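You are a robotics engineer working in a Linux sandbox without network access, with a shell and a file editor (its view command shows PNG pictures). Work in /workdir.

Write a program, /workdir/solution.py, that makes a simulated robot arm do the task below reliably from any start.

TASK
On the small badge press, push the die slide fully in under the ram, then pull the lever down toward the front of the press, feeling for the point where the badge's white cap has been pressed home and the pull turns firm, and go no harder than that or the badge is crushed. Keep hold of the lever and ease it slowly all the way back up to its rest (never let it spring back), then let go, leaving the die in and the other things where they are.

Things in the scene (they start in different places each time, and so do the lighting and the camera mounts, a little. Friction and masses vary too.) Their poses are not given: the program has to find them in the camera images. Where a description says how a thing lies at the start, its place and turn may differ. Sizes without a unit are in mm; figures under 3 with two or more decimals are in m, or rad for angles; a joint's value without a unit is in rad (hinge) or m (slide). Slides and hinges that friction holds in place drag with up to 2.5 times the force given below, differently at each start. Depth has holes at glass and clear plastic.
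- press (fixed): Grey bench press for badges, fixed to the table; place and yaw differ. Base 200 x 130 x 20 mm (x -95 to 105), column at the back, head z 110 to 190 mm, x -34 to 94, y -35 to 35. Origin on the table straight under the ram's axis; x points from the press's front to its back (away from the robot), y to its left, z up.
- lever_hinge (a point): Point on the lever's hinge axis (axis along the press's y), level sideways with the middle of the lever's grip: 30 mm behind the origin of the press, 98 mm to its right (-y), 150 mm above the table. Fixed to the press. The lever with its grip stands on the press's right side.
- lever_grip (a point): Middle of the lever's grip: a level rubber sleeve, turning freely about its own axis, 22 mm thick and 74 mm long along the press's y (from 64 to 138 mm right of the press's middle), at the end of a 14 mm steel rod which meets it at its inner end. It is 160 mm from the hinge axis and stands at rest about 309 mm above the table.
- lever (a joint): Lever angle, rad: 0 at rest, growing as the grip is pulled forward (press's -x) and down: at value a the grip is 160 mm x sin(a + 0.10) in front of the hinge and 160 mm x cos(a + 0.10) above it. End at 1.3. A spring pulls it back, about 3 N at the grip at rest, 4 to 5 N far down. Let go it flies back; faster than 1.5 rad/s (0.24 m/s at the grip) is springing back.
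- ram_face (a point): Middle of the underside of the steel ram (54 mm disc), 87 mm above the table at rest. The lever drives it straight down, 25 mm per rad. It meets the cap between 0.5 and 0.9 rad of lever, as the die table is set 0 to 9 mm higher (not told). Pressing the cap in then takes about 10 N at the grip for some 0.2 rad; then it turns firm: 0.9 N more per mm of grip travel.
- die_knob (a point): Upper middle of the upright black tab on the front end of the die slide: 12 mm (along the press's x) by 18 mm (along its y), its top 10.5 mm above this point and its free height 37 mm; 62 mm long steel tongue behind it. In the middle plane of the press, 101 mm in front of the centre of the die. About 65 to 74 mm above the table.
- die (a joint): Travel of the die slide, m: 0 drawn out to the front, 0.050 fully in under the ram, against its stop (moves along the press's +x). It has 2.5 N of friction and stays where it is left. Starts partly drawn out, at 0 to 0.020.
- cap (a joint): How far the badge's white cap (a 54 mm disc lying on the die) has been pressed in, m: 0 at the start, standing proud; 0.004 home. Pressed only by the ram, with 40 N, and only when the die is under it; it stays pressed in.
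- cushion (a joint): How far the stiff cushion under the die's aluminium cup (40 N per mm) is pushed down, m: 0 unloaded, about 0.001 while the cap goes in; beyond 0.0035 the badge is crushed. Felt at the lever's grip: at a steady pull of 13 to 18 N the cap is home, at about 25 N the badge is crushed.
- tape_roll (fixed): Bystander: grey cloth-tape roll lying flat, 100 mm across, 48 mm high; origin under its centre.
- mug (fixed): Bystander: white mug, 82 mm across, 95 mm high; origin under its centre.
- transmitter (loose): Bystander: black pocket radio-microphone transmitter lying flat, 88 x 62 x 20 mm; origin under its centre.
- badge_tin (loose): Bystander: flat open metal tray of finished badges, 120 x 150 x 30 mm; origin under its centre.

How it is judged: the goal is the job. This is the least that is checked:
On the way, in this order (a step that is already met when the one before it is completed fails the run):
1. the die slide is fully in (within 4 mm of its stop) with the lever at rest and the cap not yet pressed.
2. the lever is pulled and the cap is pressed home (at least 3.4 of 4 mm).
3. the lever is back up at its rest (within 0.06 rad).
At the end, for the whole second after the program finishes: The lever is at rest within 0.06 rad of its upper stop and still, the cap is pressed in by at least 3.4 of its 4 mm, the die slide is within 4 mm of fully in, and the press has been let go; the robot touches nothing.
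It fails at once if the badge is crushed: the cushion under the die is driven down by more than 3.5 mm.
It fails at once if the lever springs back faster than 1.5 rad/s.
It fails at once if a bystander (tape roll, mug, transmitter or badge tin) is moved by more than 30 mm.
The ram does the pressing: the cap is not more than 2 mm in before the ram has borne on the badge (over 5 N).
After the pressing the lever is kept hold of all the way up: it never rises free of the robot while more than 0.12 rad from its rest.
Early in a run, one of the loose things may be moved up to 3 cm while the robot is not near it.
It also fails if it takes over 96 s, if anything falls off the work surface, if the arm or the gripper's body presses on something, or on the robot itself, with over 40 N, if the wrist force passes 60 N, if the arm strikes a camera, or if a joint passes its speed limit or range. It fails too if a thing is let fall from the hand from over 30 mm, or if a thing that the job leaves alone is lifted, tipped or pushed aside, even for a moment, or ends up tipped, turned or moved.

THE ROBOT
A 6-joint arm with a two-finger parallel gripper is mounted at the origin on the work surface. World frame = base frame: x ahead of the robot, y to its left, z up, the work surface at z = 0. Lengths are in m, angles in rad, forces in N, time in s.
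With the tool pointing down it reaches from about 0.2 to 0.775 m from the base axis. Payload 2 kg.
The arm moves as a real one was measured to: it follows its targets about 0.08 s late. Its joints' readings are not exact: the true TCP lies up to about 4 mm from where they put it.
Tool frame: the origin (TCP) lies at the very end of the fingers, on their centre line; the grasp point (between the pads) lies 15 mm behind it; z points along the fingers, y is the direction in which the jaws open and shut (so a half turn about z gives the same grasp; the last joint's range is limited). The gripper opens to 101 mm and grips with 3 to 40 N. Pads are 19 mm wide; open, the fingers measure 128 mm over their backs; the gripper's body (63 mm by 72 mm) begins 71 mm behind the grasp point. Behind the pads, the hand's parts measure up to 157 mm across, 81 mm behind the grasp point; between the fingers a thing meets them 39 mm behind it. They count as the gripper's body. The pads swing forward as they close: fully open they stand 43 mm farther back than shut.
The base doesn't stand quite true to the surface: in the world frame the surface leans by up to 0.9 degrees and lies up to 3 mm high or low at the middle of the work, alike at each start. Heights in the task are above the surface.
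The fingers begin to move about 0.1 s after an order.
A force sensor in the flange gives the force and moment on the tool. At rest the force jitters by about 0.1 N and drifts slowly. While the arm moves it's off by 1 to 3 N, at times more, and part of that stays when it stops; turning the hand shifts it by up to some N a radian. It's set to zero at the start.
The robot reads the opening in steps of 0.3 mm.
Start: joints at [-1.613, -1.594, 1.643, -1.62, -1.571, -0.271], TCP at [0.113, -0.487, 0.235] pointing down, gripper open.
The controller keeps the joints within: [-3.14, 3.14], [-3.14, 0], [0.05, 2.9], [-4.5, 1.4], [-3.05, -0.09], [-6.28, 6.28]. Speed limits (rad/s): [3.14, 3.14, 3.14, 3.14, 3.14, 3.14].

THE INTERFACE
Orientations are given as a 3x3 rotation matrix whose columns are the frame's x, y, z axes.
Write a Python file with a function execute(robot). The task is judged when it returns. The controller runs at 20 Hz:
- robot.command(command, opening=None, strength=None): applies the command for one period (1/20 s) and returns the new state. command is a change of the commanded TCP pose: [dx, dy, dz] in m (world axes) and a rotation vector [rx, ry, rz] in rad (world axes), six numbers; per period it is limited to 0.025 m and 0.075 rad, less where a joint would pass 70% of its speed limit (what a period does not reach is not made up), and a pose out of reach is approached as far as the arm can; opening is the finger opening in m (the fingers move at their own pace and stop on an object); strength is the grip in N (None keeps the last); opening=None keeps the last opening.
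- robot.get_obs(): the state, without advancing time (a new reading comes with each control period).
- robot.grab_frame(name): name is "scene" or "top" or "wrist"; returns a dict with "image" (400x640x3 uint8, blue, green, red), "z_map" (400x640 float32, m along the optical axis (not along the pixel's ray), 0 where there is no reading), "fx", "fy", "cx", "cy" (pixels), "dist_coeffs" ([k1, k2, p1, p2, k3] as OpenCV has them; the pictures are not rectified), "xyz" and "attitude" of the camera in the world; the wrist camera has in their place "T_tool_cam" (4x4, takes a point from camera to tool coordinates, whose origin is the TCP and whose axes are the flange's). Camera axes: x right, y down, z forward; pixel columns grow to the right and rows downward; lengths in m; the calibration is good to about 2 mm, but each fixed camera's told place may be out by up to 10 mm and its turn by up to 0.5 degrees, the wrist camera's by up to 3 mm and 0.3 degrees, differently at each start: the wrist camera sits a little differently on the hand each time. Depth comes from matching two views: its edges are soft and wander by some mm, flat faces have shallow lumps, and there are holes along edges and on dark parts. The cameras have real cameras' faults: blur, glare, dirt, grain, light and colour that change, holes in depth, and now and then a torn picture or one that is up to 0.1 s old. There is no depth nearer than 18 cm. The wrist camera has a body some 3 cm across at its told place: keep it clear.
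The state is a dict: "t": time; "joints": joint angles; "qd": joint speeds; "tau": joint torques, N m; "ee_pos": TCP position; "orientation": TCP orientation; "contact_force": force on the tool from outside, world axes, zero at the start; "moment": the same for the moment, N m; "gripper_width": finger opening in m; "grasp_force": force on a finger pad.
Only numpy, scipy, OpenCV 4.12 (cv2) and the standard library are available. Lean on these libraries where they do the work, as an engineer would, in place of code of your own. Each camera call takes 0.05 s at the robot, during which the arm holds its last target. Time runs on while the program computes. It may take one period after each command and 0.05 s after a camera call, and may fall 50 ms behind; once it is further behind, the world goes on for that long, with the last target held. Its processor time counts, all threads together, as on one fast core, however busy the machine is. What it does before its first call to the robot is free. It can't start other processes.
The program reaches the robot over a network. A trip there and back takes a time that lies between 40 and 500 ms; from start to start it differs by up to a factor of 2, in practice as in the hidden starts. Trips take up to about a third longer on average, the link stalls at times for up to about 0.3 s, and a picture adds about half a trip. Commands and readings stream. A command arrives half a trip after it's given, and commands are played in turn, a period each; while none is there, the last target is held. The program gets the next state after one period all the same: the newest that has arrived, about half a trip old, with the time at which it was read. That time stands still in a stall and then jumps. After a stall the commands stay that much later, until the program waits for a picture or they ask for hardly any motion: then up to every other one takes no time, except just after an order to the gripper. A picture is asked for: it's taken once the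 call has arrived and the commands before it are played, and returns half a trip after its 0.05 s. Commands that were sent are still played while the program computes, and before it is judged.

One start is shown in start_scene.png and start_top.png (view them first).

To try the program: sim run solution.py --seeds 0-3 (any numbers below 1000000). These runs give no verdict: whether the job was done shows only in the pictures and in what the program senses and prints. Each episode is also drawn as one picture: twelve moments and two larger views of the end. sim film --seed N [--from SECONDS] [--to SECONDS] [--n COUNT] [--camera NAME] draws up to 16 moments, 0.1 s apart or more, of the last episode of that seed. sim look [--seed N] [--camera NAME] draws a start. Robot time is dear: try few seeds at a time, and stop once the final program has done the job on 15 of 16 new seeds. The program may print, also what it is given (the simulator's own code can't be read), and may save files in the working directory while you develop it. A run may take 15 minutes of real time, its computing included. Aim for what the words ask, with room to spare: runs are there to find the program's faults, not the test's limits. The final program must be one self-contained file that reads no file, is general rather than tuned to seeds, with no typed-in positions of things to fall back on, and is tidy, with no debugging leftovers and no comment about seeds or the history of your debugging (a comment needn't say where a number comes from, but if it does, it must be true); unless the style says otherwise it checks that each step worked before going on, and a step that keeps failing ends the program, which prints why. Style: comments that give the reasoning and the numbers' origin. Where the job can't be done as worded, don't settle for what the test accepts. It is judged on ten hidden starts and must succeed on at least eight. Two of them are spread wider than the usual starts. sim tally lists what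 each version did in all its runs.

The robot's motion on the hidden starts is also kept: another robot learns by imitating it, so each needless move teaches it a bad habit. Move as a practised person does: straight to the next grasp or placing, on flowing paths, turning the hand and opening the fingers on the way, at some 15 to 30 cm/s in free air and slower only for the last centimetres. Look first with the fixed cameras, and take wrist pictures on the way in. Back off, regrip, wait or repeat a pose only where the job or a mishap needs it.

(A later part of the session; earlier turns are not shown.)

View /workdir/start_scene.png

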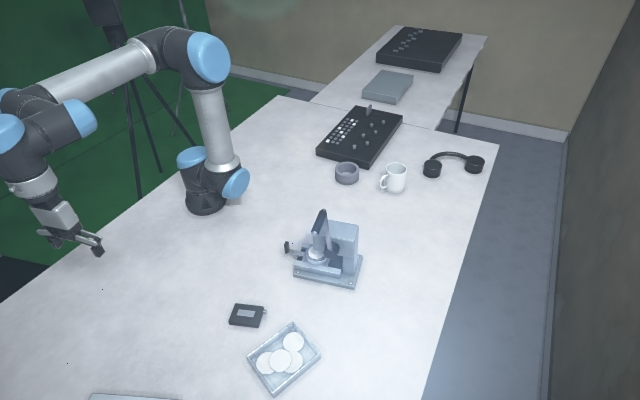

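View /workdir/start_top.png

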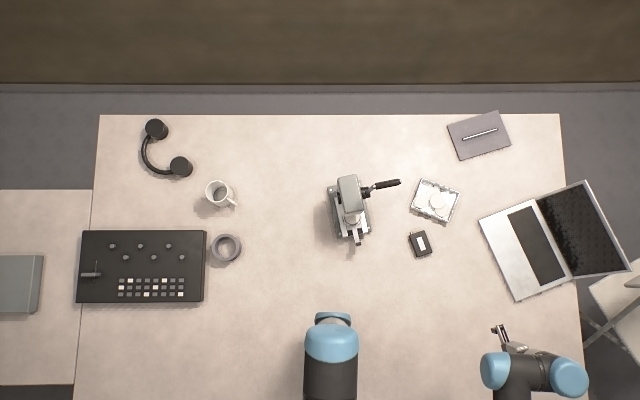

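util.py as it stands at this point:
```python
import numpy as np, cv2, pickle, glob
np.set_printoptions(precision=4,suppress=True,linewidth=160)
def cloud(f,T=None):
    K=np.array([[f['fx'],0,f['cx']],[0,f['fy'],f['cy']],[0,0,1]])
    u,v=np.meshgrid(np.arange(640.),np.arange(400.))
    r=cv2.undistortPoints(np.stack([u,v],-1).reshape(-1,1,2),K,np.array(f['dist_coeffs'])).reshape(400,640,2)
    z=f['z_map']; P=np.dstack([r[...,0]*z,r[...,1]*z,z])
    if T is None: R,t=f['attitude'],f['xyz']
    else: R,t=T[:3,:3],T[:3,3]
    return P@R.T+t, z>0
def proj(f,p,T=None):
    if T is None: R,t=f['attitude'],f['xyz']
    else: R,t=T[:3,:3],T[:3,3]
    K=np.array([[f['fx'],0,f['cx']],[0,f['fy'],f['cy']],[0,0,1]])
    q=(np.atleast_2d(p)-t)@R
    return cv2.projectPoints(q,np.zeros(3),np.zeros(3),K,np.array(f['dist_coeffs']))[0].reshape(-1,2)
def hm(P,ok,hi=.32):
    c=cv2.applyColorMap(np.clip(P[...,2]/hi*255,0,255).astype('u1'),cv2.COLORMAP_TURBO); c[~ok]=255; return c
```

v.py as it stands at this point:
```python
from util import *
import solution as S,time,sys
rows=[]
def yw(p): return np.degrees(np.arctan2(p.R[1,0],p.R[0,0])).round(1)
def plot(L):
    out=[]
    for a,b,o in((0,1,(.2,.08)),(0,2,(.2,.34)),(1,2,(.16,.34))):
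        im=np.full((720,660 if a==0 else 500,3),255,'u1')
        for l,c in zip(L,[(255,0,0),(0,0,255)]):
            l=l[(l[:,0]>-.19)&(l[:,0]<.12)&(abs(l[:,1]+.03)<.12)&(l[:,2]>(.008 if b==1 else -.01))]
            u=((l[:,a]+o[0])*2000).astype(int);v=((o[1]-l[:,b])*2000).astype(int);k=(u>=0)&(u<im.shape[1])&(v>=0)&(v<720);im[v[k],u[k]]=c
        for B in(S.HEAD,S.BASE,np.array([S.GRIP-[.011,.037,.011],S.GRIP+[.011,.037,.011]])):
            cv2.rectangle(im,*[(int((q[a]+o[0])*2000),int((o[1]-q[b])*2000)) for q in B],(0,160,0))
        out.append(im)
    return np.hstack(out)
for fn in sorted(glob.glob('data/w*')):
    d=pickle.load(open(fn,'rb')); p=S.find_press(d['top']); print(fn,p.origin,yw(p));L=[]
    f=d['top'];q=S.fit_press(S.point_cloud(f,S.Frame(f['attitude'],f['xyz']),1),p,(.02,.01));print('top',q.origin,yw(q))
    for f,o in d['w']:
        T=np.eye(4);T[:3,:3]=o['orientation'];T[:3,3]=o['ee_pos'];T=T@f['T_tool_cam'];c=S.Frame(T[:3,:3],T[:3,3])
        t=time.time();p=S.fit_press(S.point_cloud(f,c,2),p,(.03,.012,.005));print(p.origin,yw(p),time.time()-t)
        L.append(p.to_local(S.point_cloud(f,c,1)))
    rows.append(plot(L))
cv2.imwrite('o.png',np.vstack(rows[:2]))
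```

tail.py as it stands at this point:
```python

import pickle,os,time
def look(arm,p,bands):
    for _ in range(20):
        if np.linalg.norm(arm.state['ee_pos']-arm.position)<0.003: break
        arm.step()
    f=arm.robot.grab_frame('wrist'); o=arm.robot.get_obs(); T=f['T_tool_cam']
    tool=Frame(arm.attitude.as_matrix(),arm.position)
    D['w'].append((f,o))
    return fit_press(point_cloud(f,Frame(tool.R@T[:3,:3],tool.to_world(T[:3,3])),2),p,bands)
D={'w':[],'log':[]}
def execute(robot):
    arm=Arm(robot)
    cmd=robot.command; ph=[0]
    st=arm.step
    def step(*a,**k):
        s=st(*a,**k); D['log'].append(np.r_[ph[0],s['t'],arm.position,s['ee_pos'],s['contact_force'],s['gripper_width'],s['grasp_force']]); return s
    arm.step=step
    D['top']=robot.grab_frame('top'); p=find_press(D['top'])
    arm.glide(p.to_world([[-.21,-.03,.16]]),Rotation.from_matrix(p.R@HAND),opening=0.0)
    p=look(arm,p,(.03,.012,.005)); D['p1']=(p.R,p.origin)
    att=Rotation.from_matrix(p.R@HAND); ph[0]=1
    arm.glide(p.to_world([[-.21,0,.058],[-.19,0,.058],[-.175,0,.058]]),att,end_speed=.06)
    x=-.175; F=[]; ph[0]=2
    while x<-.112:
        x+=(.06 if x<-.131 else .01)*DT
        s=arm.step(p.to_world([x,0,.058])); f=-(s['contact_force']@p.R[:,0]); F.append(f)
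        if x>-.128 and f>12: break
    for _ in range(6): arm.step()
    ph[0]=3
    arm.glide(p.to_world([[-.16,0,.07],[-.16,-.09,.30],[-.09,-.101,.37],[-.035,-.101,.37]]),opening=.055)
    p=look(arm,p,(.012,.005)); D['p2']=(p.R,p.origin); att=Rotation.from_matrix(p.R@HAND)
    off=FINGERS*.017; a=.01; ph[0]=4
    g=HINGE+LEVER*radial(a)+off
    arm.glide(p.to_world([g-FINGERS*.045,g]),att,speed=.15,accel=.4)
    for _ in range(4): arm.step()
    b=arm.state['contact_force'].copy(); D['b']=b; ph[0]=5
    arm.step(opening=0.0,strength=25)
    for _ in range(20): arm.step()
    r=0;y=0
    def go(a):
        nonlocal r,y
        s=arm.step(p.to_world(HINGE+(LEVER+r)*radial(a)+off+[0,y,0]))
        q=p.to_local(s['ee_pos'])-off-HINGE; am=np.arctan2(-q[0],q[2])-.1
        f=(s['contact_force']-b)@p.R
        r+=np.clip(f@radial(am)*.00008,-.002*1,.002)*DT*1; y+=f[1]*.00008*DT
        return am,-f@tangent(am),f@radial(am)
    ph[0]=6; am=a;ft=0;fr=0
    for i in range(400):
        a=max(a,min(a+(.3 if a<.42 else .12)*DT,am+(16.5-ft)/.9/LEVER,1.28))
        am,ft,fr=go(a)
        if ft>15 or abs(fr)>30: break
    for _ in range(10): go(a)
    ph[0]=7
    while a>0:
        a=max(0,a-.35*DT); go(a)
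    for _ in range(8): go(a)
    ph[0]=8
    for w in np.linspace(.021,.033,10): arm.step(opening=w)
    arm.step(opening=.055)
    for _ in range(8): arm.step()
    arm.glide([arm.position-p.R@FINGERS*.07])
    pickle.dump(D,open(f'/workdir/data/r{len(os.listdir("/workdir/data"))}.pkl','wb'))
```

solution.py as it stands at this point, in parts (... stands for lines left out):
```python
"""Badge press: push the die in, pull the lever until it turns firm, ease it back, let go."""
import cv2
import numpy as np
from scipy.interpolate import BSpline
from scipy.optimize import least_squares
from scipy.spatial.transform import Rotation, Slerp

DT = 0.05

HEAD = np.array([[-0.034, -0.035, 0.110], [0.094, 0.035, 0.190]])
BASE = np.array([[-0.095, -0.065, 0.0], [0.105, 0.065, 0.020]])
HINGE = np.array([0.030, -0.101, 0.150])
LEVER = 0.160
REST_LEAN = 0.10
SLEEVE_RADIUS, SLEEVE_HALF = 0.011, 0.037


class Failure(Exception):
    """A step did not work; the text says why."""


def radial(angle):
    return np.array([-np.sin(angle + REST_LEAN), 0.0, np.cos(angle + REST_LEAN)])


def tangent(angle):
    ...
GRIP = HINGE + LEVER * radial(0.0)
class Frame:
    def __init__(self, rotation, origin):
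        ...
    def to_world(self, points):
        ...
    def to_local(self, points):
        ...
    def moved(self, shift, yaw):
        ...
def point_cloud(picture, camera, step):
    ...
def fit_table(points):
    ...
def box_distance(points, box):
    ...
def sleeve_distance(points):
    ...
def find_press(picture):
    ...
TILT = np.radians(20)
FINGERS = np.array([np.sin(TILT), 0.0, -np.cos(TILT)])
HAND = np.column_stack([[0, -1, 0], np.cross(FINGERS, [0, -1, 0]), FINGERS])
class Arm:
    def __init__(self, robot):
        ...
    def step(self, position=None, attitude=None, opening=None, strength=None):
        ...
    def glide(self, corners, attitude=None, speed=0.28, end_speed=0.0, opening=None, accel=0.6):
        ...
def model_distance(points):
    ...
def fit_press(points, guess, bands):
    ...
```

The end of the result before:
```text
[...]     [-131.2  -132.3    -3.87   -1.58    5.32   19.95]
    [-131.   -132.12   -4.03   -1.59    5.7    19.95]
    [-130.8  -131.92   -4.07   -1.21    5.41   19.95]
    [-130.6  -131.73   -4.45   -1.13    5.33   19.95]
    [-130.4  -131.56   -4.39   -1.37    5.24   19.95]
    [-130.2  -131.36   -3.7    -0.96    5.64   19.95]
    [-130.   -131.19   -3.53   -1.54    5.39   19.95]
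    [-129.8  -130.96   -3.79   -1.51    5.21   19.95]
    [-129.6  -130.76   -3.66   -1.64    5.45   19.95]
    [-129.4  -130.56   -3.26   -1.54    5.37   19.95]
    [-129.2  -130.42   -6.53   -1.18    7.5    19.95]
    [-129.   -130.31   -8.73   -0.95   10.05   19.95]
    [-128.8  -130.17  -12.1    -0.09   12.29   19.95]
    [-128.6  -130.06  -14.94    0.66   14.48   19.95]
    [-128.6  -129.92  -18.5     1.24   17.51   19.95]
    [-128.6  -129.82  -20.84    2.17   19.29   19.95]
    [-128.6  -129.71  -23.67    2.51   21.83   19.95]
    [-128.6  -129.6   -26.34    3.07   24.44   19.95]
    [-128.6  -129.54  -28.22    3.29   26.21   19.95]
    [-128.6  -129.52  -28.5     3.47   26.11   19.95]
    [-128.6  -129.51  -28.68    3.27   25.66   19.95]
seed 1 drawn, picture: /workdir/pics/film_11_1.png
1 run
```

```bash
cd /workdir; cp solution.py old.py; cat > solution.py <<'E'
"""Badge press: push the die in, pull the lever until it turns firm, ease it back, let go.

A fixed camera finds the press roughly; one wrist picture on the way to the die and one on the
way to the lever place it to a millimetre or two. All contacts end by feel. Readings are some
tenths of a second old by the time an answer takes effect, so each contact is neared slowly
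enough that the travel already under way does no harm.

Units are m, rad, N and s. Unless named otherwise, points are in the press's frame: origin on the
table under the ram, x to the press's back, y to its left, z up.
"""
import cv2
import numpy as np
from scipy.interpolate import BSpline
from scipy.optimize import least_squares
from scipy.spatial.transform import Rotation, Slerp

DT = 0.05   # control period
TRIES = 3   # of any one step, before the program gives up

# The press, from the task's description. Boxes are given by two opposite corners.
HEAD = np.array([[-0.034, -0.035, 0.110], [0.094, 0.035, 0.190]])
BASE = np.array([[-0.095, -0.065, 0.000], [0.105, 0.065, 0.020]])
HINGE = np.array([0.030, -0.101, 0.150])  # y: midway along the sleeve (64 to 138 mm right)
LEVER = 0.160                             # hinge to grip
REST_LEAN = 0.10                          # lean of the lever at rest
SLEEVE_RADIUS, SLEEVE_HALF = 0.011, 0.037
TAB_IN, TAB_HALF = -0.101, 0.006          # x of the tab's middle with the die in; half its thickness
FIRST_TOUCH = 0.5                         # the ram never meets the cap before this lever angle
LAST_ANGLE = 1.25                         # just short of the lever's end at 1.3
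FIRMNESS = 900.0                          # N per m of grip travel once the cap is home

# One attitude serves the whole job, since the sleeve turns freely; that also keeps the force
# sensor's zero, which shifts when the hand turns. The jaws close across the sleeve, the wrist
# camera hangs on the press's right, and the fingers lean forward so that the hand's body stays
# well in front of the head.
TILT = np.radians(20)
FINGERS = np.array([np.sin(TILT), 0.0, -np.cos(TILT)])
HAND = np.column_stack([[0, -1, 0], np.cross(FINGERS, [0, -1, 0]), FINGERS])
FINGER_BACK = 0.0135 * np.cos(TILT)  # shut fingers reach this far ahead: (128 - 101) / 2 mm thick
PAD_DEPTH = 0.017   # TCP beyond the sleeve's axis: 15 mm, and a little for the pads' swing
OPENING = 0.048     # 13 mm clear on either side of the sleeve
STRENGTH = 25.0     # holds the sleeve against the full pull with pad friction as low as 0.4

# TCP places for the two wrist pictures. Both lie on the way in, and keep the press beyond the
# camera's 18 cm of blindness and out of the fingers' shadow.
DIE_VIEW = np.array([-0.21, -0.05, 0.16])
LEVER_VIEW = np.array([-0.035, -0.101, 0.365])
CLEAR_OF_HEAD = np.array([-0.14, -0.085, 0.31])  # bends the path between die and lever


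class Failure(Exception):
    """A step did not work; the text says why."""


# ---------------------------------------------------------------- geometry

def radial(angle):
    """Direction from the hinge to the grip."""
    return np.array([-np.sin(angle + REST_LEAN), 0.0, np.cos(angle + REST_LEAN)])


def tangent(angle):
    """Direction in which the grip moves as it is pulled."""
    return np.array([-np.cos(angle + REST_LEAN), 0.0, -np.sin(angle + REST_LEAN)])


GRIP = HINGE + LEVER * radial(0.0)


class Frame:
    """A rigid frame: axes (the columns of R) and origin in its parent."""

    def __init__(self, axes=np.eye(3), origin=np.zeros(3)):
        self.R, self.origin = np.asarray(axes, float), np.asarray(origin, float)

    @property
    def yaw(self):
        return np.arctan2(self.R[1, 0], self.R[0, 0])

    def to_world(self, points):
        return np.asarray(points) @ self.R.T + self.origin

    def to_local(self, points):
        return (np.asarray(points) - self.origin) @ self.R

    def moved(self, shift, yaw):
        """This frame shifted along its own axes and turned about its own z."""
        return Frame(self.R @ Rotation.from_euler("z", yaw).as_matrix(), self.to_world(shift))


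def surface_distance(gaps):
    """Signed distance to a box or cylinder, from how far points lie beyond each pair of faces."""
    return np.linalg.norm(np.maximum(gaps, 0), axis=1) + np.minimum(gaps.max(axis=1), 0)


def box_distance(points, box):
    return surface_distance(np.abs(points - box.mean(axis=0)) - (box[1] - box[0]) / 2)


def sleeve_distance(points):
    x, y, z = (points - GRIP).T
    return surface_distance(np.column_stack([np.hypot(x, z) - SLEEVE_RADIUS, np.abs(y) - SLEEVE_HALF]))


def press_distance(points):
    return np.minimum.reduce([box_distance(points, HEAD), box_distance(points, BASE), sleeve_distance(points)])


# ---------------------------------------------------------------- seeing
# Only depth is used: the press's shape is known, while light and colour change.

def point_cloud(picture, camera):
    """World points of all pixels that have depth."""
    rows, cols = np.nonzero(picture["z_map"] > 0)
    if len(rows) == 0:
        return np.empty((0, 3))
    matrix = np.array([[picture["fx"], 0, picture["cx"]], [0, picture["fy"], picture["cy"]], [0, 0, 1]])
    pixels = np.column_stack([cols, rows]).astype(float)[:, None]
    rays = cv2.undistortPoints(pixels, matrix, np.asarray(picture["dist_coeffs"], float))[:, 0]
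    return camera.to_world(np.column_stack([rays, np.ones(len(rays))]) * picture["z_map"][rows, cols, None])


def thinned(points, count):
    return points[::1 + len(points) // count]


def fit_table(points):
    """Frame lying in the table's plane as this picture has it, or None if too little is seen."""
    points = thinned(points[np.abs(points[:, 2]) < 0.06], 4000)
    if len(points) < 300:
        return None
    design = np.column_stack([points[:, :2], np.ones(len(points))])
    plane = np.array([0.0, 0.0, np.median(points[:, 2])])
    for band in (0.020, 0.012, 0.007, 0.005):  # narrowing sheds the things that lie on it
        near = np.abs(design @ plane - points[:, 2]) < band
        plane = np.linalg.lstsq(design[near], points[near, 2], rcond=None)[0]
    return Frame(Rotation.from_rotvec([plane[1], -plane[0], 0]).as_matrix(), [0, 0, plane[2]])


def spot_press(points):
    """Rough, level frame of the press in a fixed camera's points, or None.

    The press is the one thing with a head-sized patch at 190 mm and a grip at 309 mm beside it.
    """
    # Ahead of the parked arm and within its reach.
    points = points[(points[:, 0] > 0.25) & (np.hypot(points[:, 0], points[:, 1]) < 0.95)]
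    table = fit_table(points)
    if table is None:
        return None
    points = table.to_local(points)
    tops = points[np.abs(points[:, 2] - HEAD[1, 2]) < 0.02]
    highs = points[np.abs(points[:, 2] - GRIP[2]) < 0.035, :2]
    cells = tuple(((tops[:, :2] + 1.0) / 0.005).astype(int).T)  # 5 mm grid, 1 m each way
    grid = np.zeros((400, 400), np.uint8)
    grid[cells] = 1
    count, labels = cv2.connectedComponents(cv2.dilate(grid, np.ones((3, 3), np.uint8)))
    head_to_grip = (GRIP - HEAD.mean(axis=0))[:2]
    best, best_share = None, 0.6
    for label in range(1, count):
        patch = tops[labels[cells] == label]
        if len(patch) < 150:  # the head's top covers some 800 pixels
            continue
        middle = np.median(patch[:, :2], axis=0)
        grip = highs[np.abs(np.linalg.norm(highs - middle, axis=1) - np.linalg.norm(head_to_grip)) < 0.04]
        if len(grip) < 8:
            continue
        toward = np.median(grip, axis=0) - middle
        yaw = np.arctan2(toward[1], toward[0]) - np.arctan2(head_to_grip[1], head_to_grip[0])
        press = Frame().moved([*middle, 0], yaw).moved([-HEAD[:, 0].mean(), 0, 0], 0)
        share = np.mean(box_distance(press.to_local(patch), HEAD) < 0.015)
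        if share > best_share:
            best, best_share = Frame(press.R, [*table.to_world(press.origin)[:2], 0]), share
    return best


def fit_press(points, guess):
    """Slide and turn the press's known shapes on the table onto a wrist picture's points.

    Returns the press's frame, or None if the picture does not bear the fit out.
    """
    points = points[np.linalg.norm(points[:, :2] - guess.origin[:2], axis=1) < 0.35]
    table = fit_table(points)
    if table is None:
        return None
    points = thinned(points[table.to_local(points)[:, 2] > 0.006], 12000)
    press = table.moved([*guess.origin[:2], 0], guess.yaw)
    for band in (0.035, 0.015, 0.008, 0.005):  # the first covers a fixed camera's error
        local = press.to_local(points)
        x, y, z = local.T
        # The lever's hub and rod, and the rails on the base, are not in the model: leave them out.
        hub = (y < -0.02) & (np.hypot(x - HINGE[0], z - HINGE[2]) < 0.03)
        rod = (y < -0.042) & (np.abs(x - HINGE[0]) < 0.03)
        head = local[(box_distance(local, HEAD) < band) & (z > 0.115) & ~hub & ~rod]
        base = local[(box_distance(local, BASE) < band) & (z < 0.024) & (y < -0.055)]
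        sleeve = local[(sleeve_distance(local) < band) & (y < -0.068)]
        if len(head) < 150:
            return None
        near = np.vstack([thinned(part, 400) for part in (head, base, sleeve)])
        fit = least_squares(lambda p: press_distance(Frame().moved(p[:3], p[3]).to_local(near)), np.zeros(4),
                            loss="soft_l1", f_scale=0.0015, x_scale=[1, 1, 1, 10], max_nfev=12)
        press = press.moved(fit.x[:3], fit.x[3])
    # Good fits leave a median of 0.5 to 0.7 mm. The head's front and right faces must both be
    # seen, or the model could slide along the top.
    x, y, z = head[head[:, 2] < HEAD[1, 2] - 0.008].T
    faces = min(np.sum(np.abs(x - HEAD[0, 0]) < 0.003), np.sum(np.abs(y - HEAD[0, 1]) < 0.003))
    return press if np.median(np.abs(fit.fun)) < 0.0012 and faces >= 20 else None


def die_gap(points, press):
    """How far the die is from fully in, by its tab; None if the black tab gave no depth."""
    x, y, z = press.to_local(points).T
    # The tab alone stands 60 to 90 mm high in front of the base.
    tab = x[(x > -0.165) & (x < -0.088) & (np.abs(y) < 0.012) & (z > 0.060) & (z < 0.090)]
    return TAB_IN - np.median(tab) if len(tab) >= 15 else None


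def find_press(robot):
    for name in ("top", "scene") * TRIES:
        picture = robot.grab_frame(name)
        press = spot_press(point_cloud(picture, Frame(picture["attitude"], picture["xyz"])))
        if press is not None:
            return press
    raise Failure("the fixed cameras do not show the press")


def look(arm, guess):
    """Wrist picture from where the hand is: the press's frame, and the picture's points."""
    arm.settle()
    for _ in range(2 * TRIES):
        picture = arm.robot.grab_frame("wrist")
        arm.state = arm.robot.get_obs()
        tool, mount = Frame(arm.state["orientation"], arm.state["ee_pos"]), np.asarray(picture["T_tool_cam"])
        points = point_cloud(picture, Frame(tool.R @ mount[:3, :3], tool.to_world(mount[:3, 3])))
        press = fit_press(points, guess)
        if press is not None:
            return press, points
    raise Failure("the press's shape does not fit the wrist pictures")


# ---------------------------------------------------------------- moving

class Arm:
    """Keeps the commanded TCP pose, so that moves can be given as places in the world."""

    def __init__(self, robot):
        self.robot = robot
        self.state = robot.get_obs()
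        self.adopt_reading()

    def adopt_reading(self):
        self.position = np.array(self.state["ee_pos"], float)
        self.attitude = Rotation.from_matrix(self.state["orientation"])

    @property
    def force(self):
        return np.asarray(self.state["contact_force"], float)

    def step(self, position=None, attitude=None, opening=None):
        position = self.position if position is None else np.array(position, float)
        attitude = self.attitude if attitude is None else attitude
        change = np.r_[position - self.position, (attitude * self.attitude.inv()).as_rotvec()]
        self.state = self.robot.command(change, opening, None if opening is None else STRENGTH)
        self.position, self.attitude = position, attitude

    def wait(self, done, seconds):
        """Hold still until done(state); tells whether that came in time."""
        for _ in range(round(seconds / DT)):
            if done(self.state):
                return True
            self.step()
        return done(self.state)

    def settle(self):
        """Let the free arm catch up with its target."""
        if not self.wait(lambda state: np.linalg.norm(state["ee_pos"] - self.position) < 0.0015, 1.5):
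            self.adopt_reading()  # the controller clipped some of the move

    def glide(self, press, controls, speed=0.28, end_speed=0.0, opening=None):
        """Follow the Bezier curve from here through control points given in the press's frame.

        The hand turns to its working attitude on the way. The fingers get their order after
        30 mm, when they are clear of what they last touched.
        """
        accel = 0.6
        controls = np.vstack([self.position, press.to_world(controls)])
        knots = np.repeat([0.0, 1.0], len(controls))
        path = BSpline(knots, controls, len(controls) - 1)(np.linspace(0, 1, 200))
        along = np.r_[0, np.cumsum(np.linalg.norm(np.diff(path, axis=0), axis=1))]
        pace = np.sqrt(np.minimum(2 * accel * along, 2 * accel * (along[-1] - along) + end_speed ** 2))
        pace = np.minimum(pace, speed)
        times = np.r_[0, np.cumsum(2 * np.diff(along) / (pace[1:] + pace[:-1]))]
        turn = Slerp([0, along[-1]], Rotation.concatenate([self.attitude, Rotation.from_matrix(press.R @ HAND)]))
        for time in np.linspace(0, times[-1], int(np.ceil(times[-1] / DT)) + 1)[1:]:
            gone = min(np.interp(time, times, along), along[-1])
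            order, opening = (opening, None) if gone > 0.03 else (None, opening)
            self.step([np.interp(time, times, axis) for axis in path.T], turn(gone), order)


# ---------------------------------------------------------------- the die

def push_die(arm, press):
    """Push the tab with the back of the shut fingers; tells whether the slide's stop was felt."""
    stop = TAB_IN - TAB_HALF - FINGER_BACK  # TCP x with the die in
    height = 0.054   # the fingertip's edge, 5 mm higher, is on the tab at any setting of the table
    fast, creep = 0.06, 0.005
    zero = arm.force
    x = stop - 0.058  # 8 mm in front of a tab drawn right out
    arm.glide(press, [[-0.21, -0.01, 0.10], [x - 0.028, 0, height], [x, 0, height]], end_speed=fast)
    while x < stop + 0.006:
        # Slow to a creep 3 mm before the stop is due.
        x += np.clip(creep + 4.0 * (stop - 0.003 - x), creep, fast) * DT
        # Pushed level against the stop, the leaning fingers wedge (some 30 N per mm was
        # measured). Rising over the last 12 mm loads them sideways, where the arm is softer.
        arm.step(press.to_world([x, 0, height + 0.6 * max(0.0, x - stop + 0.012)]))
        # 11 N is beyond the slide's worst drag (6.3 N) and the sensor's error (3 N) together.
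        push = (zero - arm.force) @ press.R[:, 0]
        near_stop = press.to_local(arm.state["ee_pos"])[0] > stop - 0.007
        if push > (11.0 if near_stop else 18.0):
            return near_stop
    return False


def seat_die(arm, press):
    """Push the die in and go on to the lever. Returns the press's frame as seen from there."""
    route = [DIE_VIEW]
    for _ in range(TRIES):
        arm.glide(press, route, opening=0.0)
        press, _ = look(arm, press)
        felt = push_die(arm, press)
        away = press.to_local(arm.position) + [-0.04, 0, 0.03]
        arm.glide(press, [away, CLEAR_OF_HEAD, LEVER_VIEW], opening=OPENING)
        press, points = look(arm, press)
        gap = die_gap(points, press)
        # The picture is good to about 2 mm; with the stop felt it need only not contradict that.
        if felt if gap is None else gap < (0.004 if felt else 0.002):
            return press
        route = [CLEAR_OF_HEAD, DIE_VIEW]
    raise Failure("the die slide will not go fully in")


# ---------------------------------------------------------------- the lever

class Lever:
    """The lever in the hand: moves it along its arc and reads its angle and the pull on it."""

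    # Gripping 2 mm ahead of the rest, the closing fingers draw the lever off its stop
    # and do not jam it there.
    GRIP_ANGLE = 0.012
    # The hand gives way to forces off the arc, in m/s per N. Against the arm's 10 to 20 N per mm
    # this evens them out in under a second: slow enough for the link's delay.
    GIVE = 0.00008

    def __init__(self, arm, press):
        self.arm, self.press = arm, press
        self.target = self.GRIP_ANGLE
        self.outward = self.sideways = 0.0
        self.zero = arm.force

    def place(self):
        return HINGE + (LEVER + self.outward) * radial(self.target) + [0, self.sideways, 0] + PAD_DEPTH * FINGERS

    @property
    def angle(self):
        x, _, z = self.press.to_local(self.arm.state["ee_pos"]) - PAD_DEPTH * FINGERS - HINGE
        return np.arctan2(-x, z) - REST_LEAN

    @property
    def force(self):
        return (self.arm.force - self.zero) @ self.press.R

    @property
    def pull(self):
        return -self.force @ tangent(self.angle)

    @property
    def held(self):
        state = self.arm.state
        return abs(state["gripper_width"] - 2 * SLEEVE_RADIUS) < 0.005 and state["grasp_force"] > STRENGTH / 2

    def turn(self, rate):
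        """Move on at this rate, in rad/s, for one period."""
        self.target += rate * DT
        self.outward += self.GIVE * DT * (self.force @ radial(self.angle))
        self.sideways += self.GIVE * DT * self.force[1]
        self.arm.step(self.press.to_world(self.place()))

    def take(self):
        """Come down on the sleeve and grip it; tells whether it is held."""
        self.arm.glide(self.press, [self.place() - 0.05 * FINGERS, self.place()], speed=0.15)
        # The fingers take 0.3 s to reach the sleeve: time enough to zero the force at rest.
        self.arm.step(opening=0.0)
        readings = [self.arm.force]
        for _ in range(round(2.0 / DT)):
            if self.held:
                self.zero = np.median(readings[-3:], axis=0)
                return True
            if self.arm.state["gripper_width"] > OPENING - 0.010:
                readings.append(self.arm.force)
            self.arm.step()
        return False

    def press_cap(self):
        """Pull until the cap is home and the pull turns firm.

        The pull is reckoned above that of the free stroke, which takes out the spring and the
        sensor's offset alike. The cap's 40 N, geared 25 : 160, add 6.3 N and the spring up to
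        1 N more. Stopping at 11.5 N extra makes about 15 N in all, amid the 13 to 18 N that say
        the cap is home and 10 N short of crushing it.
        """
        firm, utmost, touch = 11.5, 14.5, 3.5
        # From halfway up the first rise: 3 mm more of it, then 4 mm of cap (26 mm at the grip).
        cap_stroke = 0.029 / LEVER
        sag = 0.00015  # the arm trails its target by about this, in m per N of pull (measured)
        free_pulls, free, samples, untouched, rate = [], 3.0, [], 0.0, 0.0
        while self.target < LAST_ANGLE:
            samples.append((self.angle, self.pull))
            angle, pull = np.mean(samples[-3:], axis=0)
            if 0.15 < angle < FIRST_TOUCH - 0.04:
                free_pulls.append(self.pull)
                free = np.median(free_pulls)
            extra = pull - free
            if extra < touch:
                untouched = angle
            if extra > firm and angle - untouched > cap_stroke:
                return
            if extra > utmost:
                raise Failure("the lever turned firm before the cap could be home")
            if not self.held or np.linalg.norm(self.force) > 35:
                raise Failure("the lever slipped or jammed during the pull")
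            # Nothing in the press is stiffer than its cushion, so however old this reading is,
            # the pull cannot pass the firm level before this angle. Close in on it, at no less
            # than a creep of 4 mm/s.
            safe = max(FIRST_TOUCH, angle + ((firm - extra) / FIRMNESS + sag * pull) / LEVER)
            rate = np.clip((safe - self.target) / 0.12, 0.025, min(0.5, rate + 0.08))
            self.turn(rate)
        raise Failure("the pull never turned firm")

    def ease_back(self):
        """Lead the lever up at a quarter of its spring-back speed; tells whether its rest was felt."""
        rate, pulls = 0.0, []
        while self.target > -0.035:
            # The last 3 mm at 6 mm/s, as the upper stop is hard.
            rate = np.clip(3.0 * (self.target - 0.005), 0.04, min(0.38, rate + 0.06))
            self.turn(-rate)
            if self.angle > 0.04:
                pulls.append(self.pull)
            elif self.pull < np.median(pulls[-10:] or [3.0]) - 2.5:  # the stop has taken the spring
                return True
        return False

    def release(self):
        """Open and draw back; tells whether the fingers opened.

        They open at about 60 mm/s each, so any last play of the lever is taken up slowly too.
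        """
        self.arm.step(opening=OPENING)
        if not self.arm.wait(lambda state: state["gripper_width"] > 0.032, 2.0):
            return False
        self.arm.glide(self.press, [self.place() - 0.07 * FINGERS], speed=0.2)
        return True


def take_lever(arm, press):
    for _ in range(TRIES):
        lever = Lever(arm, press)
        if lever.take():
            return lever
        lever.release()
        press, _ = look(arm, press)
    raise Failure("the fingers do not get hold of the lever's grip")


def work_lever(lever):
    """Whatever happens in the pull, the lever is led back up before it is let go."""
    try:
        lever.press_cap()
    finally:
        at_rest = lever.ease_back()
        let_go = lever.release()
    if not at_rest:
        raise Failure("the lever's upper stop was not felt")
    if not let_go:
        raise Failure("the fingers did not open")


def execute(robot):
    arm = Arm(robot)
    try:
        press = seat_die(arm, find_press(robot))
        work_lever(take_lever(arm, press))
    except Failure as failure:
        print(f"Stopped: {failure}.")
    else:
        print("Done: die in, cap pressed home, lever back at rest.")
E
cat > v.py <<'E'
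from util import *
import solution as S,time
for fn in sorted(glob.glob('data/s*')):
    d=pickle.load(open(fn,'rb'))
    for n in('top','scene'):
        f=d[n];t=time.time();p=S.spot_press(S.point_cloud(f,S.Frame(f['attitude'],f['xyz']))); print(fn,n,None if p is None else (p.origin,np.degrees(p.yaw).round(1)),round(time.time()-t,3))
rng=np.random.default_rng(0)
for fn in sorted(glob.glob('data/[wr]*')):
    d=pickle.load(open(fn,'rb'));f=d['top'];p=S.spot_press(S.point_cloud(f,S.Frame(f['attitude'],f['xyz'])))
    for f,o in d['w']:
        T=np.eye(4);T[:3,:3]=o['orientation'];T[:3,3]=o['ee_pos'];T=T@f['T_tool_cam']
        t=time.time();P=S.point_cloud(f,S.Frame(T[:3,:3],T[:3,3]));p=S.fit_press(P,p);print(fn,p.origin,np.degrees(p.yaw).round(1),S.die_gap(P,p),round(time.time()-t,2))
        E=[]
        for i in range(25):
            q=S.fit_press(P,p.moved([*rng.uniform(-.03,.03,2),0],rng.uniform(-.25,.25)))
            E.append(-1 if q is None else np.linalg.norm(q.to_world([-.1,0,0])-p.to_world([-.1,0,0]))*1e3)
        print(np.round(E,1))
E
python3 v.py
```

```text
data/s0_1883.pkl top (array([0.6172, 0.0183, 0.    ]), np.float64(6.2)) 0.077
data/s0_1883.pkl scene (array([0.625 , 0.0193, 0.    ]), np.float64(-6.0)) 0.046
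data/s1_2203.pkl top (array([0.6112, 0.0182, 0.    ]), np.float64(16.2)) 0.06
data/s1_2203.pkl scene (array([ 0.6404, -0.0123,  0.    ]), np.float64(5.7)) 0.053
data/s2_3021.pkl top (array([ 0.6577, -0.0661,  0.    ]), np.float64(-12.0)) 0.04
data/s2_3021.pkl scene (array([ 0.6735, -0.0721,  0.    ]), np.float64(-25.8)) 0.033
data/s3_3162.pkl top (array([ 0.613 , -0.0985,  0.    ]), np.float64(-16.0)) 0.033
data/s3_3162.pkl scene (array([ 0.613 , -0.1152,  0.    ]), np.float64(-20.2)) 0.035
data/s4_8965.pkl top (array([0.5726, 0.0349, 0.    ]), np.float64(-3.0)) 0.038
data/s4_8965.pkl scene (array([0.5875, 0.027 , 0.    ]), np.float64(-13.2)) 0.033
data/s5_8988.pkl top (array([0.6311, 0.004 , 0.    ]), np.float64(-19.4)) 0.036
data/s5_8988.pkl scene (array([ 0.6461, -0.0099,  0.    ]), np.float64(-27.6)) 0.039
data/r9.pkl [ 0.612  -0.0901 -0.0023] -14.4 0.04270026436883653 0.09
[0.2 0.2 0.4 0.4 0.  0.4 0.2 0.4 0.  0.5 0.4 0.4 0.3 0.2 0.4 0.4 0.2 0.3 0.4 0.2 0.  0.5 0.  0.2 0.4]
data/r9.pkl [ 0.6131 -0.092  -0.002 ] -14.4 0.000528502999985872 0.1
[0.2 0.2 0.1 0.2 0.3 0.2 0.2 0.2 0.1 0.2 0.2 0.2 0.2 0.2 0.  0.2 0.2 0.1 0.1 0.4 0.2 0.2 0.1 0.1 0.1]
data/w6.pkl [ 0.6117 -0.0901 -0.002 ] -14.6 None 0.09
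[0.2 0.1 0.2 0.1 0.1 0.2 0.1 0.1 0.1 0.  0.  0.2 0.1 0.1 0.1 0.2 0.  0.1 0.1 0.1 0.1 0.1 0.2 0.1 0.1]
data/w6.pkl [ 0.6129 -0.0915 -0.0019] -14.1 0.039077760365610975 0.12
[0.  0.1 0.1 0.2 0.1 0.3 0.1 0.1 0.2 0.2 0.1 0.1 0.  0.2 0.2 0.1 0.1 0.2 0.1 0.1 0.3 0.3 0.2 0.  0.2]
data/w7.pkl [ 0.623   0.014  -0.0009] 13.1 None 0.1
[0.  0.4 0.3 0.1 0.  0.3 0.  0.  0.3 0.  0.3 0.4 0.1 0.3 0.  0.  0.  0.  0.4 0.  0.  0.  0.5 0.3 0.3]
data/w7.pkl [ 0.6237  0.0133 -0.0009] 12.8 0.03877725847374716 0.08
[0.2 0.2 0.1 0.2 0.2 0.2 0.1 0.2 0.2 0.2 0.2 0.1 0.1 0.3 0.1 0.1 0.2 0.2 0.2 0.2 0.2 0.2 0.2 0.1 0.2]
data/w8.pkl [ 0.608  0.028 -0.003] 5.0 None 0.09
[0.3 0.3 0.2 0.  0.2 0.2 0.2 0.1 0.3 0.2 0.3 0.3 0.2 0.3 0.2 0.2 0.3 0.2 0.1 0.2 0.2 0.  0.2 0.1 0.2]
data/w8.pkl [ 0.6084  0.0272 -0.0022] 5.1 0.044080879296627545 0.08
[0.1 0.1 0.1 0.1 0.1 0.1 0.1 0.1 0.1 0.1 0.1 0.1 0.1 0.1 0.1 0.  0.  0.1 0.  0.1 0.1 0.  0.1 0.1 0.1]
```

```bash
cd /workdir; python3 - <<'E'
s=open('solution.py').read()
s=s.replace("""        # The picture is good to about 2 mm; with the stop felt it need only not contradict that.
        if felt if gap is None else gap < (0.004 if felt else 0.002):
            return press
""","""        # The picture is good to about 2 mm; with the stop felt it need only not contradict that.
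        seated = felt if gap is None else gap < (0.004 if felt else 0.002)
        if seated:
            return press
""")
open('solution.py','w').write(s)
E
cat > harness.py <<'E'

import pickle,os
_execute=execute; LOG=[]; PH=['start']; G={}
def _wrap(owner,name):
    f=owner[name] if isinstance(owner,dict) else getattr(owner,name)
    def g(*a,**k):
        PH.append(name); r=f(*a,**k); PH.pop(); G.setdefault(name,[]).append((a,r)); return r
    if isinstance(owner,dict): owner[name]=g
    else: setattr(owner,name,g)
for n in('push_die','die_gap','fit_press','spot_press'): _wrap(globals(),n)
for n in('take','press_cap','ease_back','release'): _wrap(Lever,n)
_step=Arm.step
def _s(self,*a,**k):
    _step(self,*a,**k); LOG.append((PH[-1],self.state,self.position))
Arm.step=_s
def execute(robot):
    _execute(robot); np.set_printoptions(precision=1,suppress=True,linewidth=200)
    ph=lambda n:[l[1] for l in LOG if l[0]==n]
    fits=[r for a,r in G['fit_press']]; p0=G['spot_press'][-1][1]; ok=[f for f in fits if f is not None]
    print('press',ok[-1].origin*1e3,round(np.degrees(ok[-1].yaw),1),'coarse',len(G['spot_press']),(p0.origin-ok[0].origin)[:2]*1e3,round(np.degrees(p0.yaw-ok[0].yaw),1),'fits',len(fits),(ok[0].origin-ok[-1].origin)*1e3,round(np.degrees(ok[0].yaw-ok[-1].yaw),1))
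    d=ph('push_die'); i=max(k for k,l in enumerate(LOG) if l[0]=='push_die'); z=d[0]['contact_force']
    print('die',[r for a,r in G['push_die']],'stop err %.1f'%(1e3*(ok[0].to_local(d[-1]['ee_pos'])[0]+.1197)),'drag %.1f'%np.median([(z-s['contact_force'])@ok[0].R[:,0] for s in d[-20:]]),'peak',max(((l[1]['contact_force']-z)@ok[0].R for l in LOG[i:i+10]),key=np.linalg.norm),'gap',[None if r is None else round(r*1e3,1) for a,r in G['die_gap']])
    lv=G['take'][-1][0][0]; arm=lv.arm; last=arm.state; rows=[]
    for n in('take','press_cap','ease_back'):
        R=[]
        for s in ph(n):
            arm.state=s; R.append([s['t'],lv.angle*160,lv.pull,lv.force@radial(lv.angle),lv.force[1]])
        rows.append(np.array(R))
    T,P,B=rows; arm.state=last
    print('grasp F',T[-1,2:],'end of pull: angle %.2f peak %.1f'%(B[:,1].max()/160,max(B[:,2].max(),P[:,2].max())),'off-arc max',np.abs(np.vstack([P,B])[:,3:]).max(0),'rest',G['ease_back'][-1][1],B[-1,1:3],'times',np.array([d[0]['t'],d[-1]['t'],P[0,0],B[0,0],B[-1,0],last['t']]))
    A=np.vstack([P,B[:6]]); e=B[:,1].max(); print(' pull at -50..0 mm',np.interp(e+np.arange(-48,1,4),np.maximum.accumulate(A[:,1]),A[:,2]))
    q,pts=look(arm,lv.press); L=q.to_local(pts); print(' final gap %s sleeve pts %d'%(die_gap(pts,q),np.sum(abs(sleeve_distance(L))<.002)))
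    pickle.dump((rows,LOG),open('/workdir/data/log_%d.pkl'%len(os.listdir('/workdir/data')),'wb'))
E
cat solution.py harness.py > probe.py; sim run probe.py --seeds 0-3
```

```text
seed 0: ran (22.58 s, 0.21 s of it while the program computed)
  peaks (forces smoothed over 0.04 s; joint_speed as a share of its limit): {'wrist_N': 17.26, 'joint_speed': 0.38}
  printed:
    Done: die in, cap pressed home, lever back at rest.
    press [612.5 -91.8  -2. ] -14.3 coarse 1 [ 1.2 -8.1] -1.8 fits 2 [-0.7  1.4 -0.2] 0.0
    die [np.True_] stop err 1.3 drag 6.6 peak [-16.9  -0.3  -5.1] gap [np.float64(0.2)]
    grasp F [2.2 1.3 0.2] end of pull: angle 0.91 peak 15.5 off-arc max [6.8 3.4] rest True [ 0.1 -1.1] times [ 2.9  6.4 10.  16.1 19.6 20.7]
     pull at -50..0 mm [ 3.8  3.9  3.8  7.2 10.4 10.8 10.3 10.5 10.5 10.7 10.8 13.1 14.5]
     final gap -0.00032434671079724364 sleeve pts 1921
seed 1: ran (21.59 s, 0.17 s of it while the program computed)
  peaks (forces smoothed over 0.04 s; joint_speed as a share of its limit): {'wrist_N': 16.87, 'joint_speed': 0.31}
  printed:
    Done: die in, cap pressed home, lever back at rest.
    press [623.4  12.7  -1. ] 12.9 coarse 1 [-11.7   3.9] 3.3 fits 2 [-0.5  1.6 -0.1] -0.1
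    die [np.True_] stop err -1.3 drag 4.9 peak [-17.8   0.2  -3.4] gap [np.float64(-0.2)]
    grasp F [-9.3  6.7  2. ] end of pull: angle 0.85 peak 15.6 off-arc max [10.4  4.5] rest True [ 2.9 -1. ] times [ 3.1  6.   9.8 15.5 18.5 19.6]
     pull at -50..0 mm [ 3.7  4.3  4.4  7.3 10.4 11.2 11.2 10.9 11.2 11.1 11.1 13.2 14.5]
     final gap -0.00042587405053097493 sleeve pts 1860
seed 2: ran (23.47 s, 0.23 s of it while the program computed)
  peaks (forces smoothed over 0.04 s; joint_speed as a share of its limit): {'wrist_N': 25.22, 'joint_speed': 0.31}
  printed:
    Done: die in, cap pressed home, lever back at rest.
    press [608.7  27.2  -2.2] 4.7 coarse 1 [ 9.2 -9.8] 1.1 fits 2 [-0.6  1.  -1. ] 0.4
    die [np.True_] stop err 1.9 drag 5.0 peak [-15.4   0.1  -5.3] gap [np.float64(-0.2)]
    grasp F [2.6 2.4 0.1] end of pull: angle 1.05 peak 15.1 off-arc max [6.6 2.5] rest True [-0.3 -3.3] times [ 3.   6.5 10.1 16.3 20.3 21.5]
     pull at -50..0 mm [ 4.1  5.3  4.8  6.   9.4 10.9 11.2 10.6 11.3 11.2 11.2 12.8 12.5]
     final gap 0.0007858272282419698 sleeve pts 1813
seed 3: ran (23.58 s, 0.23 s of it while the program computed)
  peaks (forces smoothed over 0.04 s; joint_speed as a share of its limit): {'wrist_N': 16.88, 'joint_speed': 0.34}
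  printed:
    Done: die in, cap pressed home, lever back at rest.
    press [666.2 -50.8  -0.1] -17.5 coarse 1 [ -7.3 -16.5] 5.7 fits 2 [-1.2  1.2 -0.7] -0.2
    die [np.True_] stop err 2.2 drag 3.1 peak [-18.8  -0.    1.2] gap [np.float64(0.1)]
    grasp F [-2.1  3.2 -1.7] end of pull: angle 0.96 peak 15.6 off-arc max [8.5 3.8] rest True [ 1.1 -1.7] times [ 3.   6.7 10.4 17.1 20.6 21.6]
     pull at -50..0 mm [ 4.2  4.1  4.   6.4 10.1 10.7 10.8 10.9 10.3 11.2 11.3 12.4 14.5]
     final gap -0.0006974732712360376 sleeve pts 1817
seed 0 drawn, picture: /workdir/pics/film_15_0.png
seed 1 drawn, picture: /workdir/pics/film_15_1.png
seed 2 drawn, picture: /workdir/pics/film_15_2.png
seed 3 drawn, picture: /workdir/pics/film_15_3.png
4 run
```

```bash
cd /workdir; cat > v.py <<'E'
from util import *
import sys
np.set_printoptions(precision=1,threshold=10000)
ims=[]
for fn in sorted(glob.glob('data/log*'))[-int(sys.argv[1]):]:
    rows,LOG=pickle.load(open(fn,'rb'))
    t=np.array([l[1]['t'] for l in LOG]);F=np.array([l[1]['contact_force'] for l in LOG]);P=np.array([l[2] for l in LOG]);w=np.array([l[1]['gripper_width'] for l in LOG])
    n=np.linalg.norm(F,axis=1);i=n.argmax();print(fn,LOG[i][0],t[i],F[i-3:i+4].tolist().__len__(),n[i-3:i+4])
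    im=np.full((330,1600,3),255,'u1')
    for y in(0,10,20,30):cv2.line(im,(0,320-y*10),(1600,320-y*10),(200,200,200))
    for y,c in((n,(0,0,255)),(np.r_[0,np.linalg.norm(np.diff(P,axis=0),axis=1)]*2000,(255,0,0)),(w*300,(0,150,0))):
        cv2.polylines(im,[np.c_[t*65,320-y*10].astype('i4')],False,c)
    ims.append(im)
cv2.imwrite('o.png',np.vstack(ims))
E
python3 v.py 4; sim film --seed 2 --from 2.5 --to 11 --n 16 --camera wrist
```

View /workdir/o.png

```text
data/log_10.pkl start 6.2417 7 [13.9 15.6 17.9 18.9 15.8  8.   0.9]
data/log_11.pkl ease_back 16.175 7 [17.3 17.3 17.1 17.4 17.3 16.4 16.4]
data/log_12.pkl start 6.8333 7 [12.2 13.6 15.6 18.2 14.2  7.1  1.4]
data/log_13.pkl release 20.6833 7 [18.6 22.1 25.7 26.3  1.2  0.8  1. ]
picture: /workdir/pics/part_0_2.png
```

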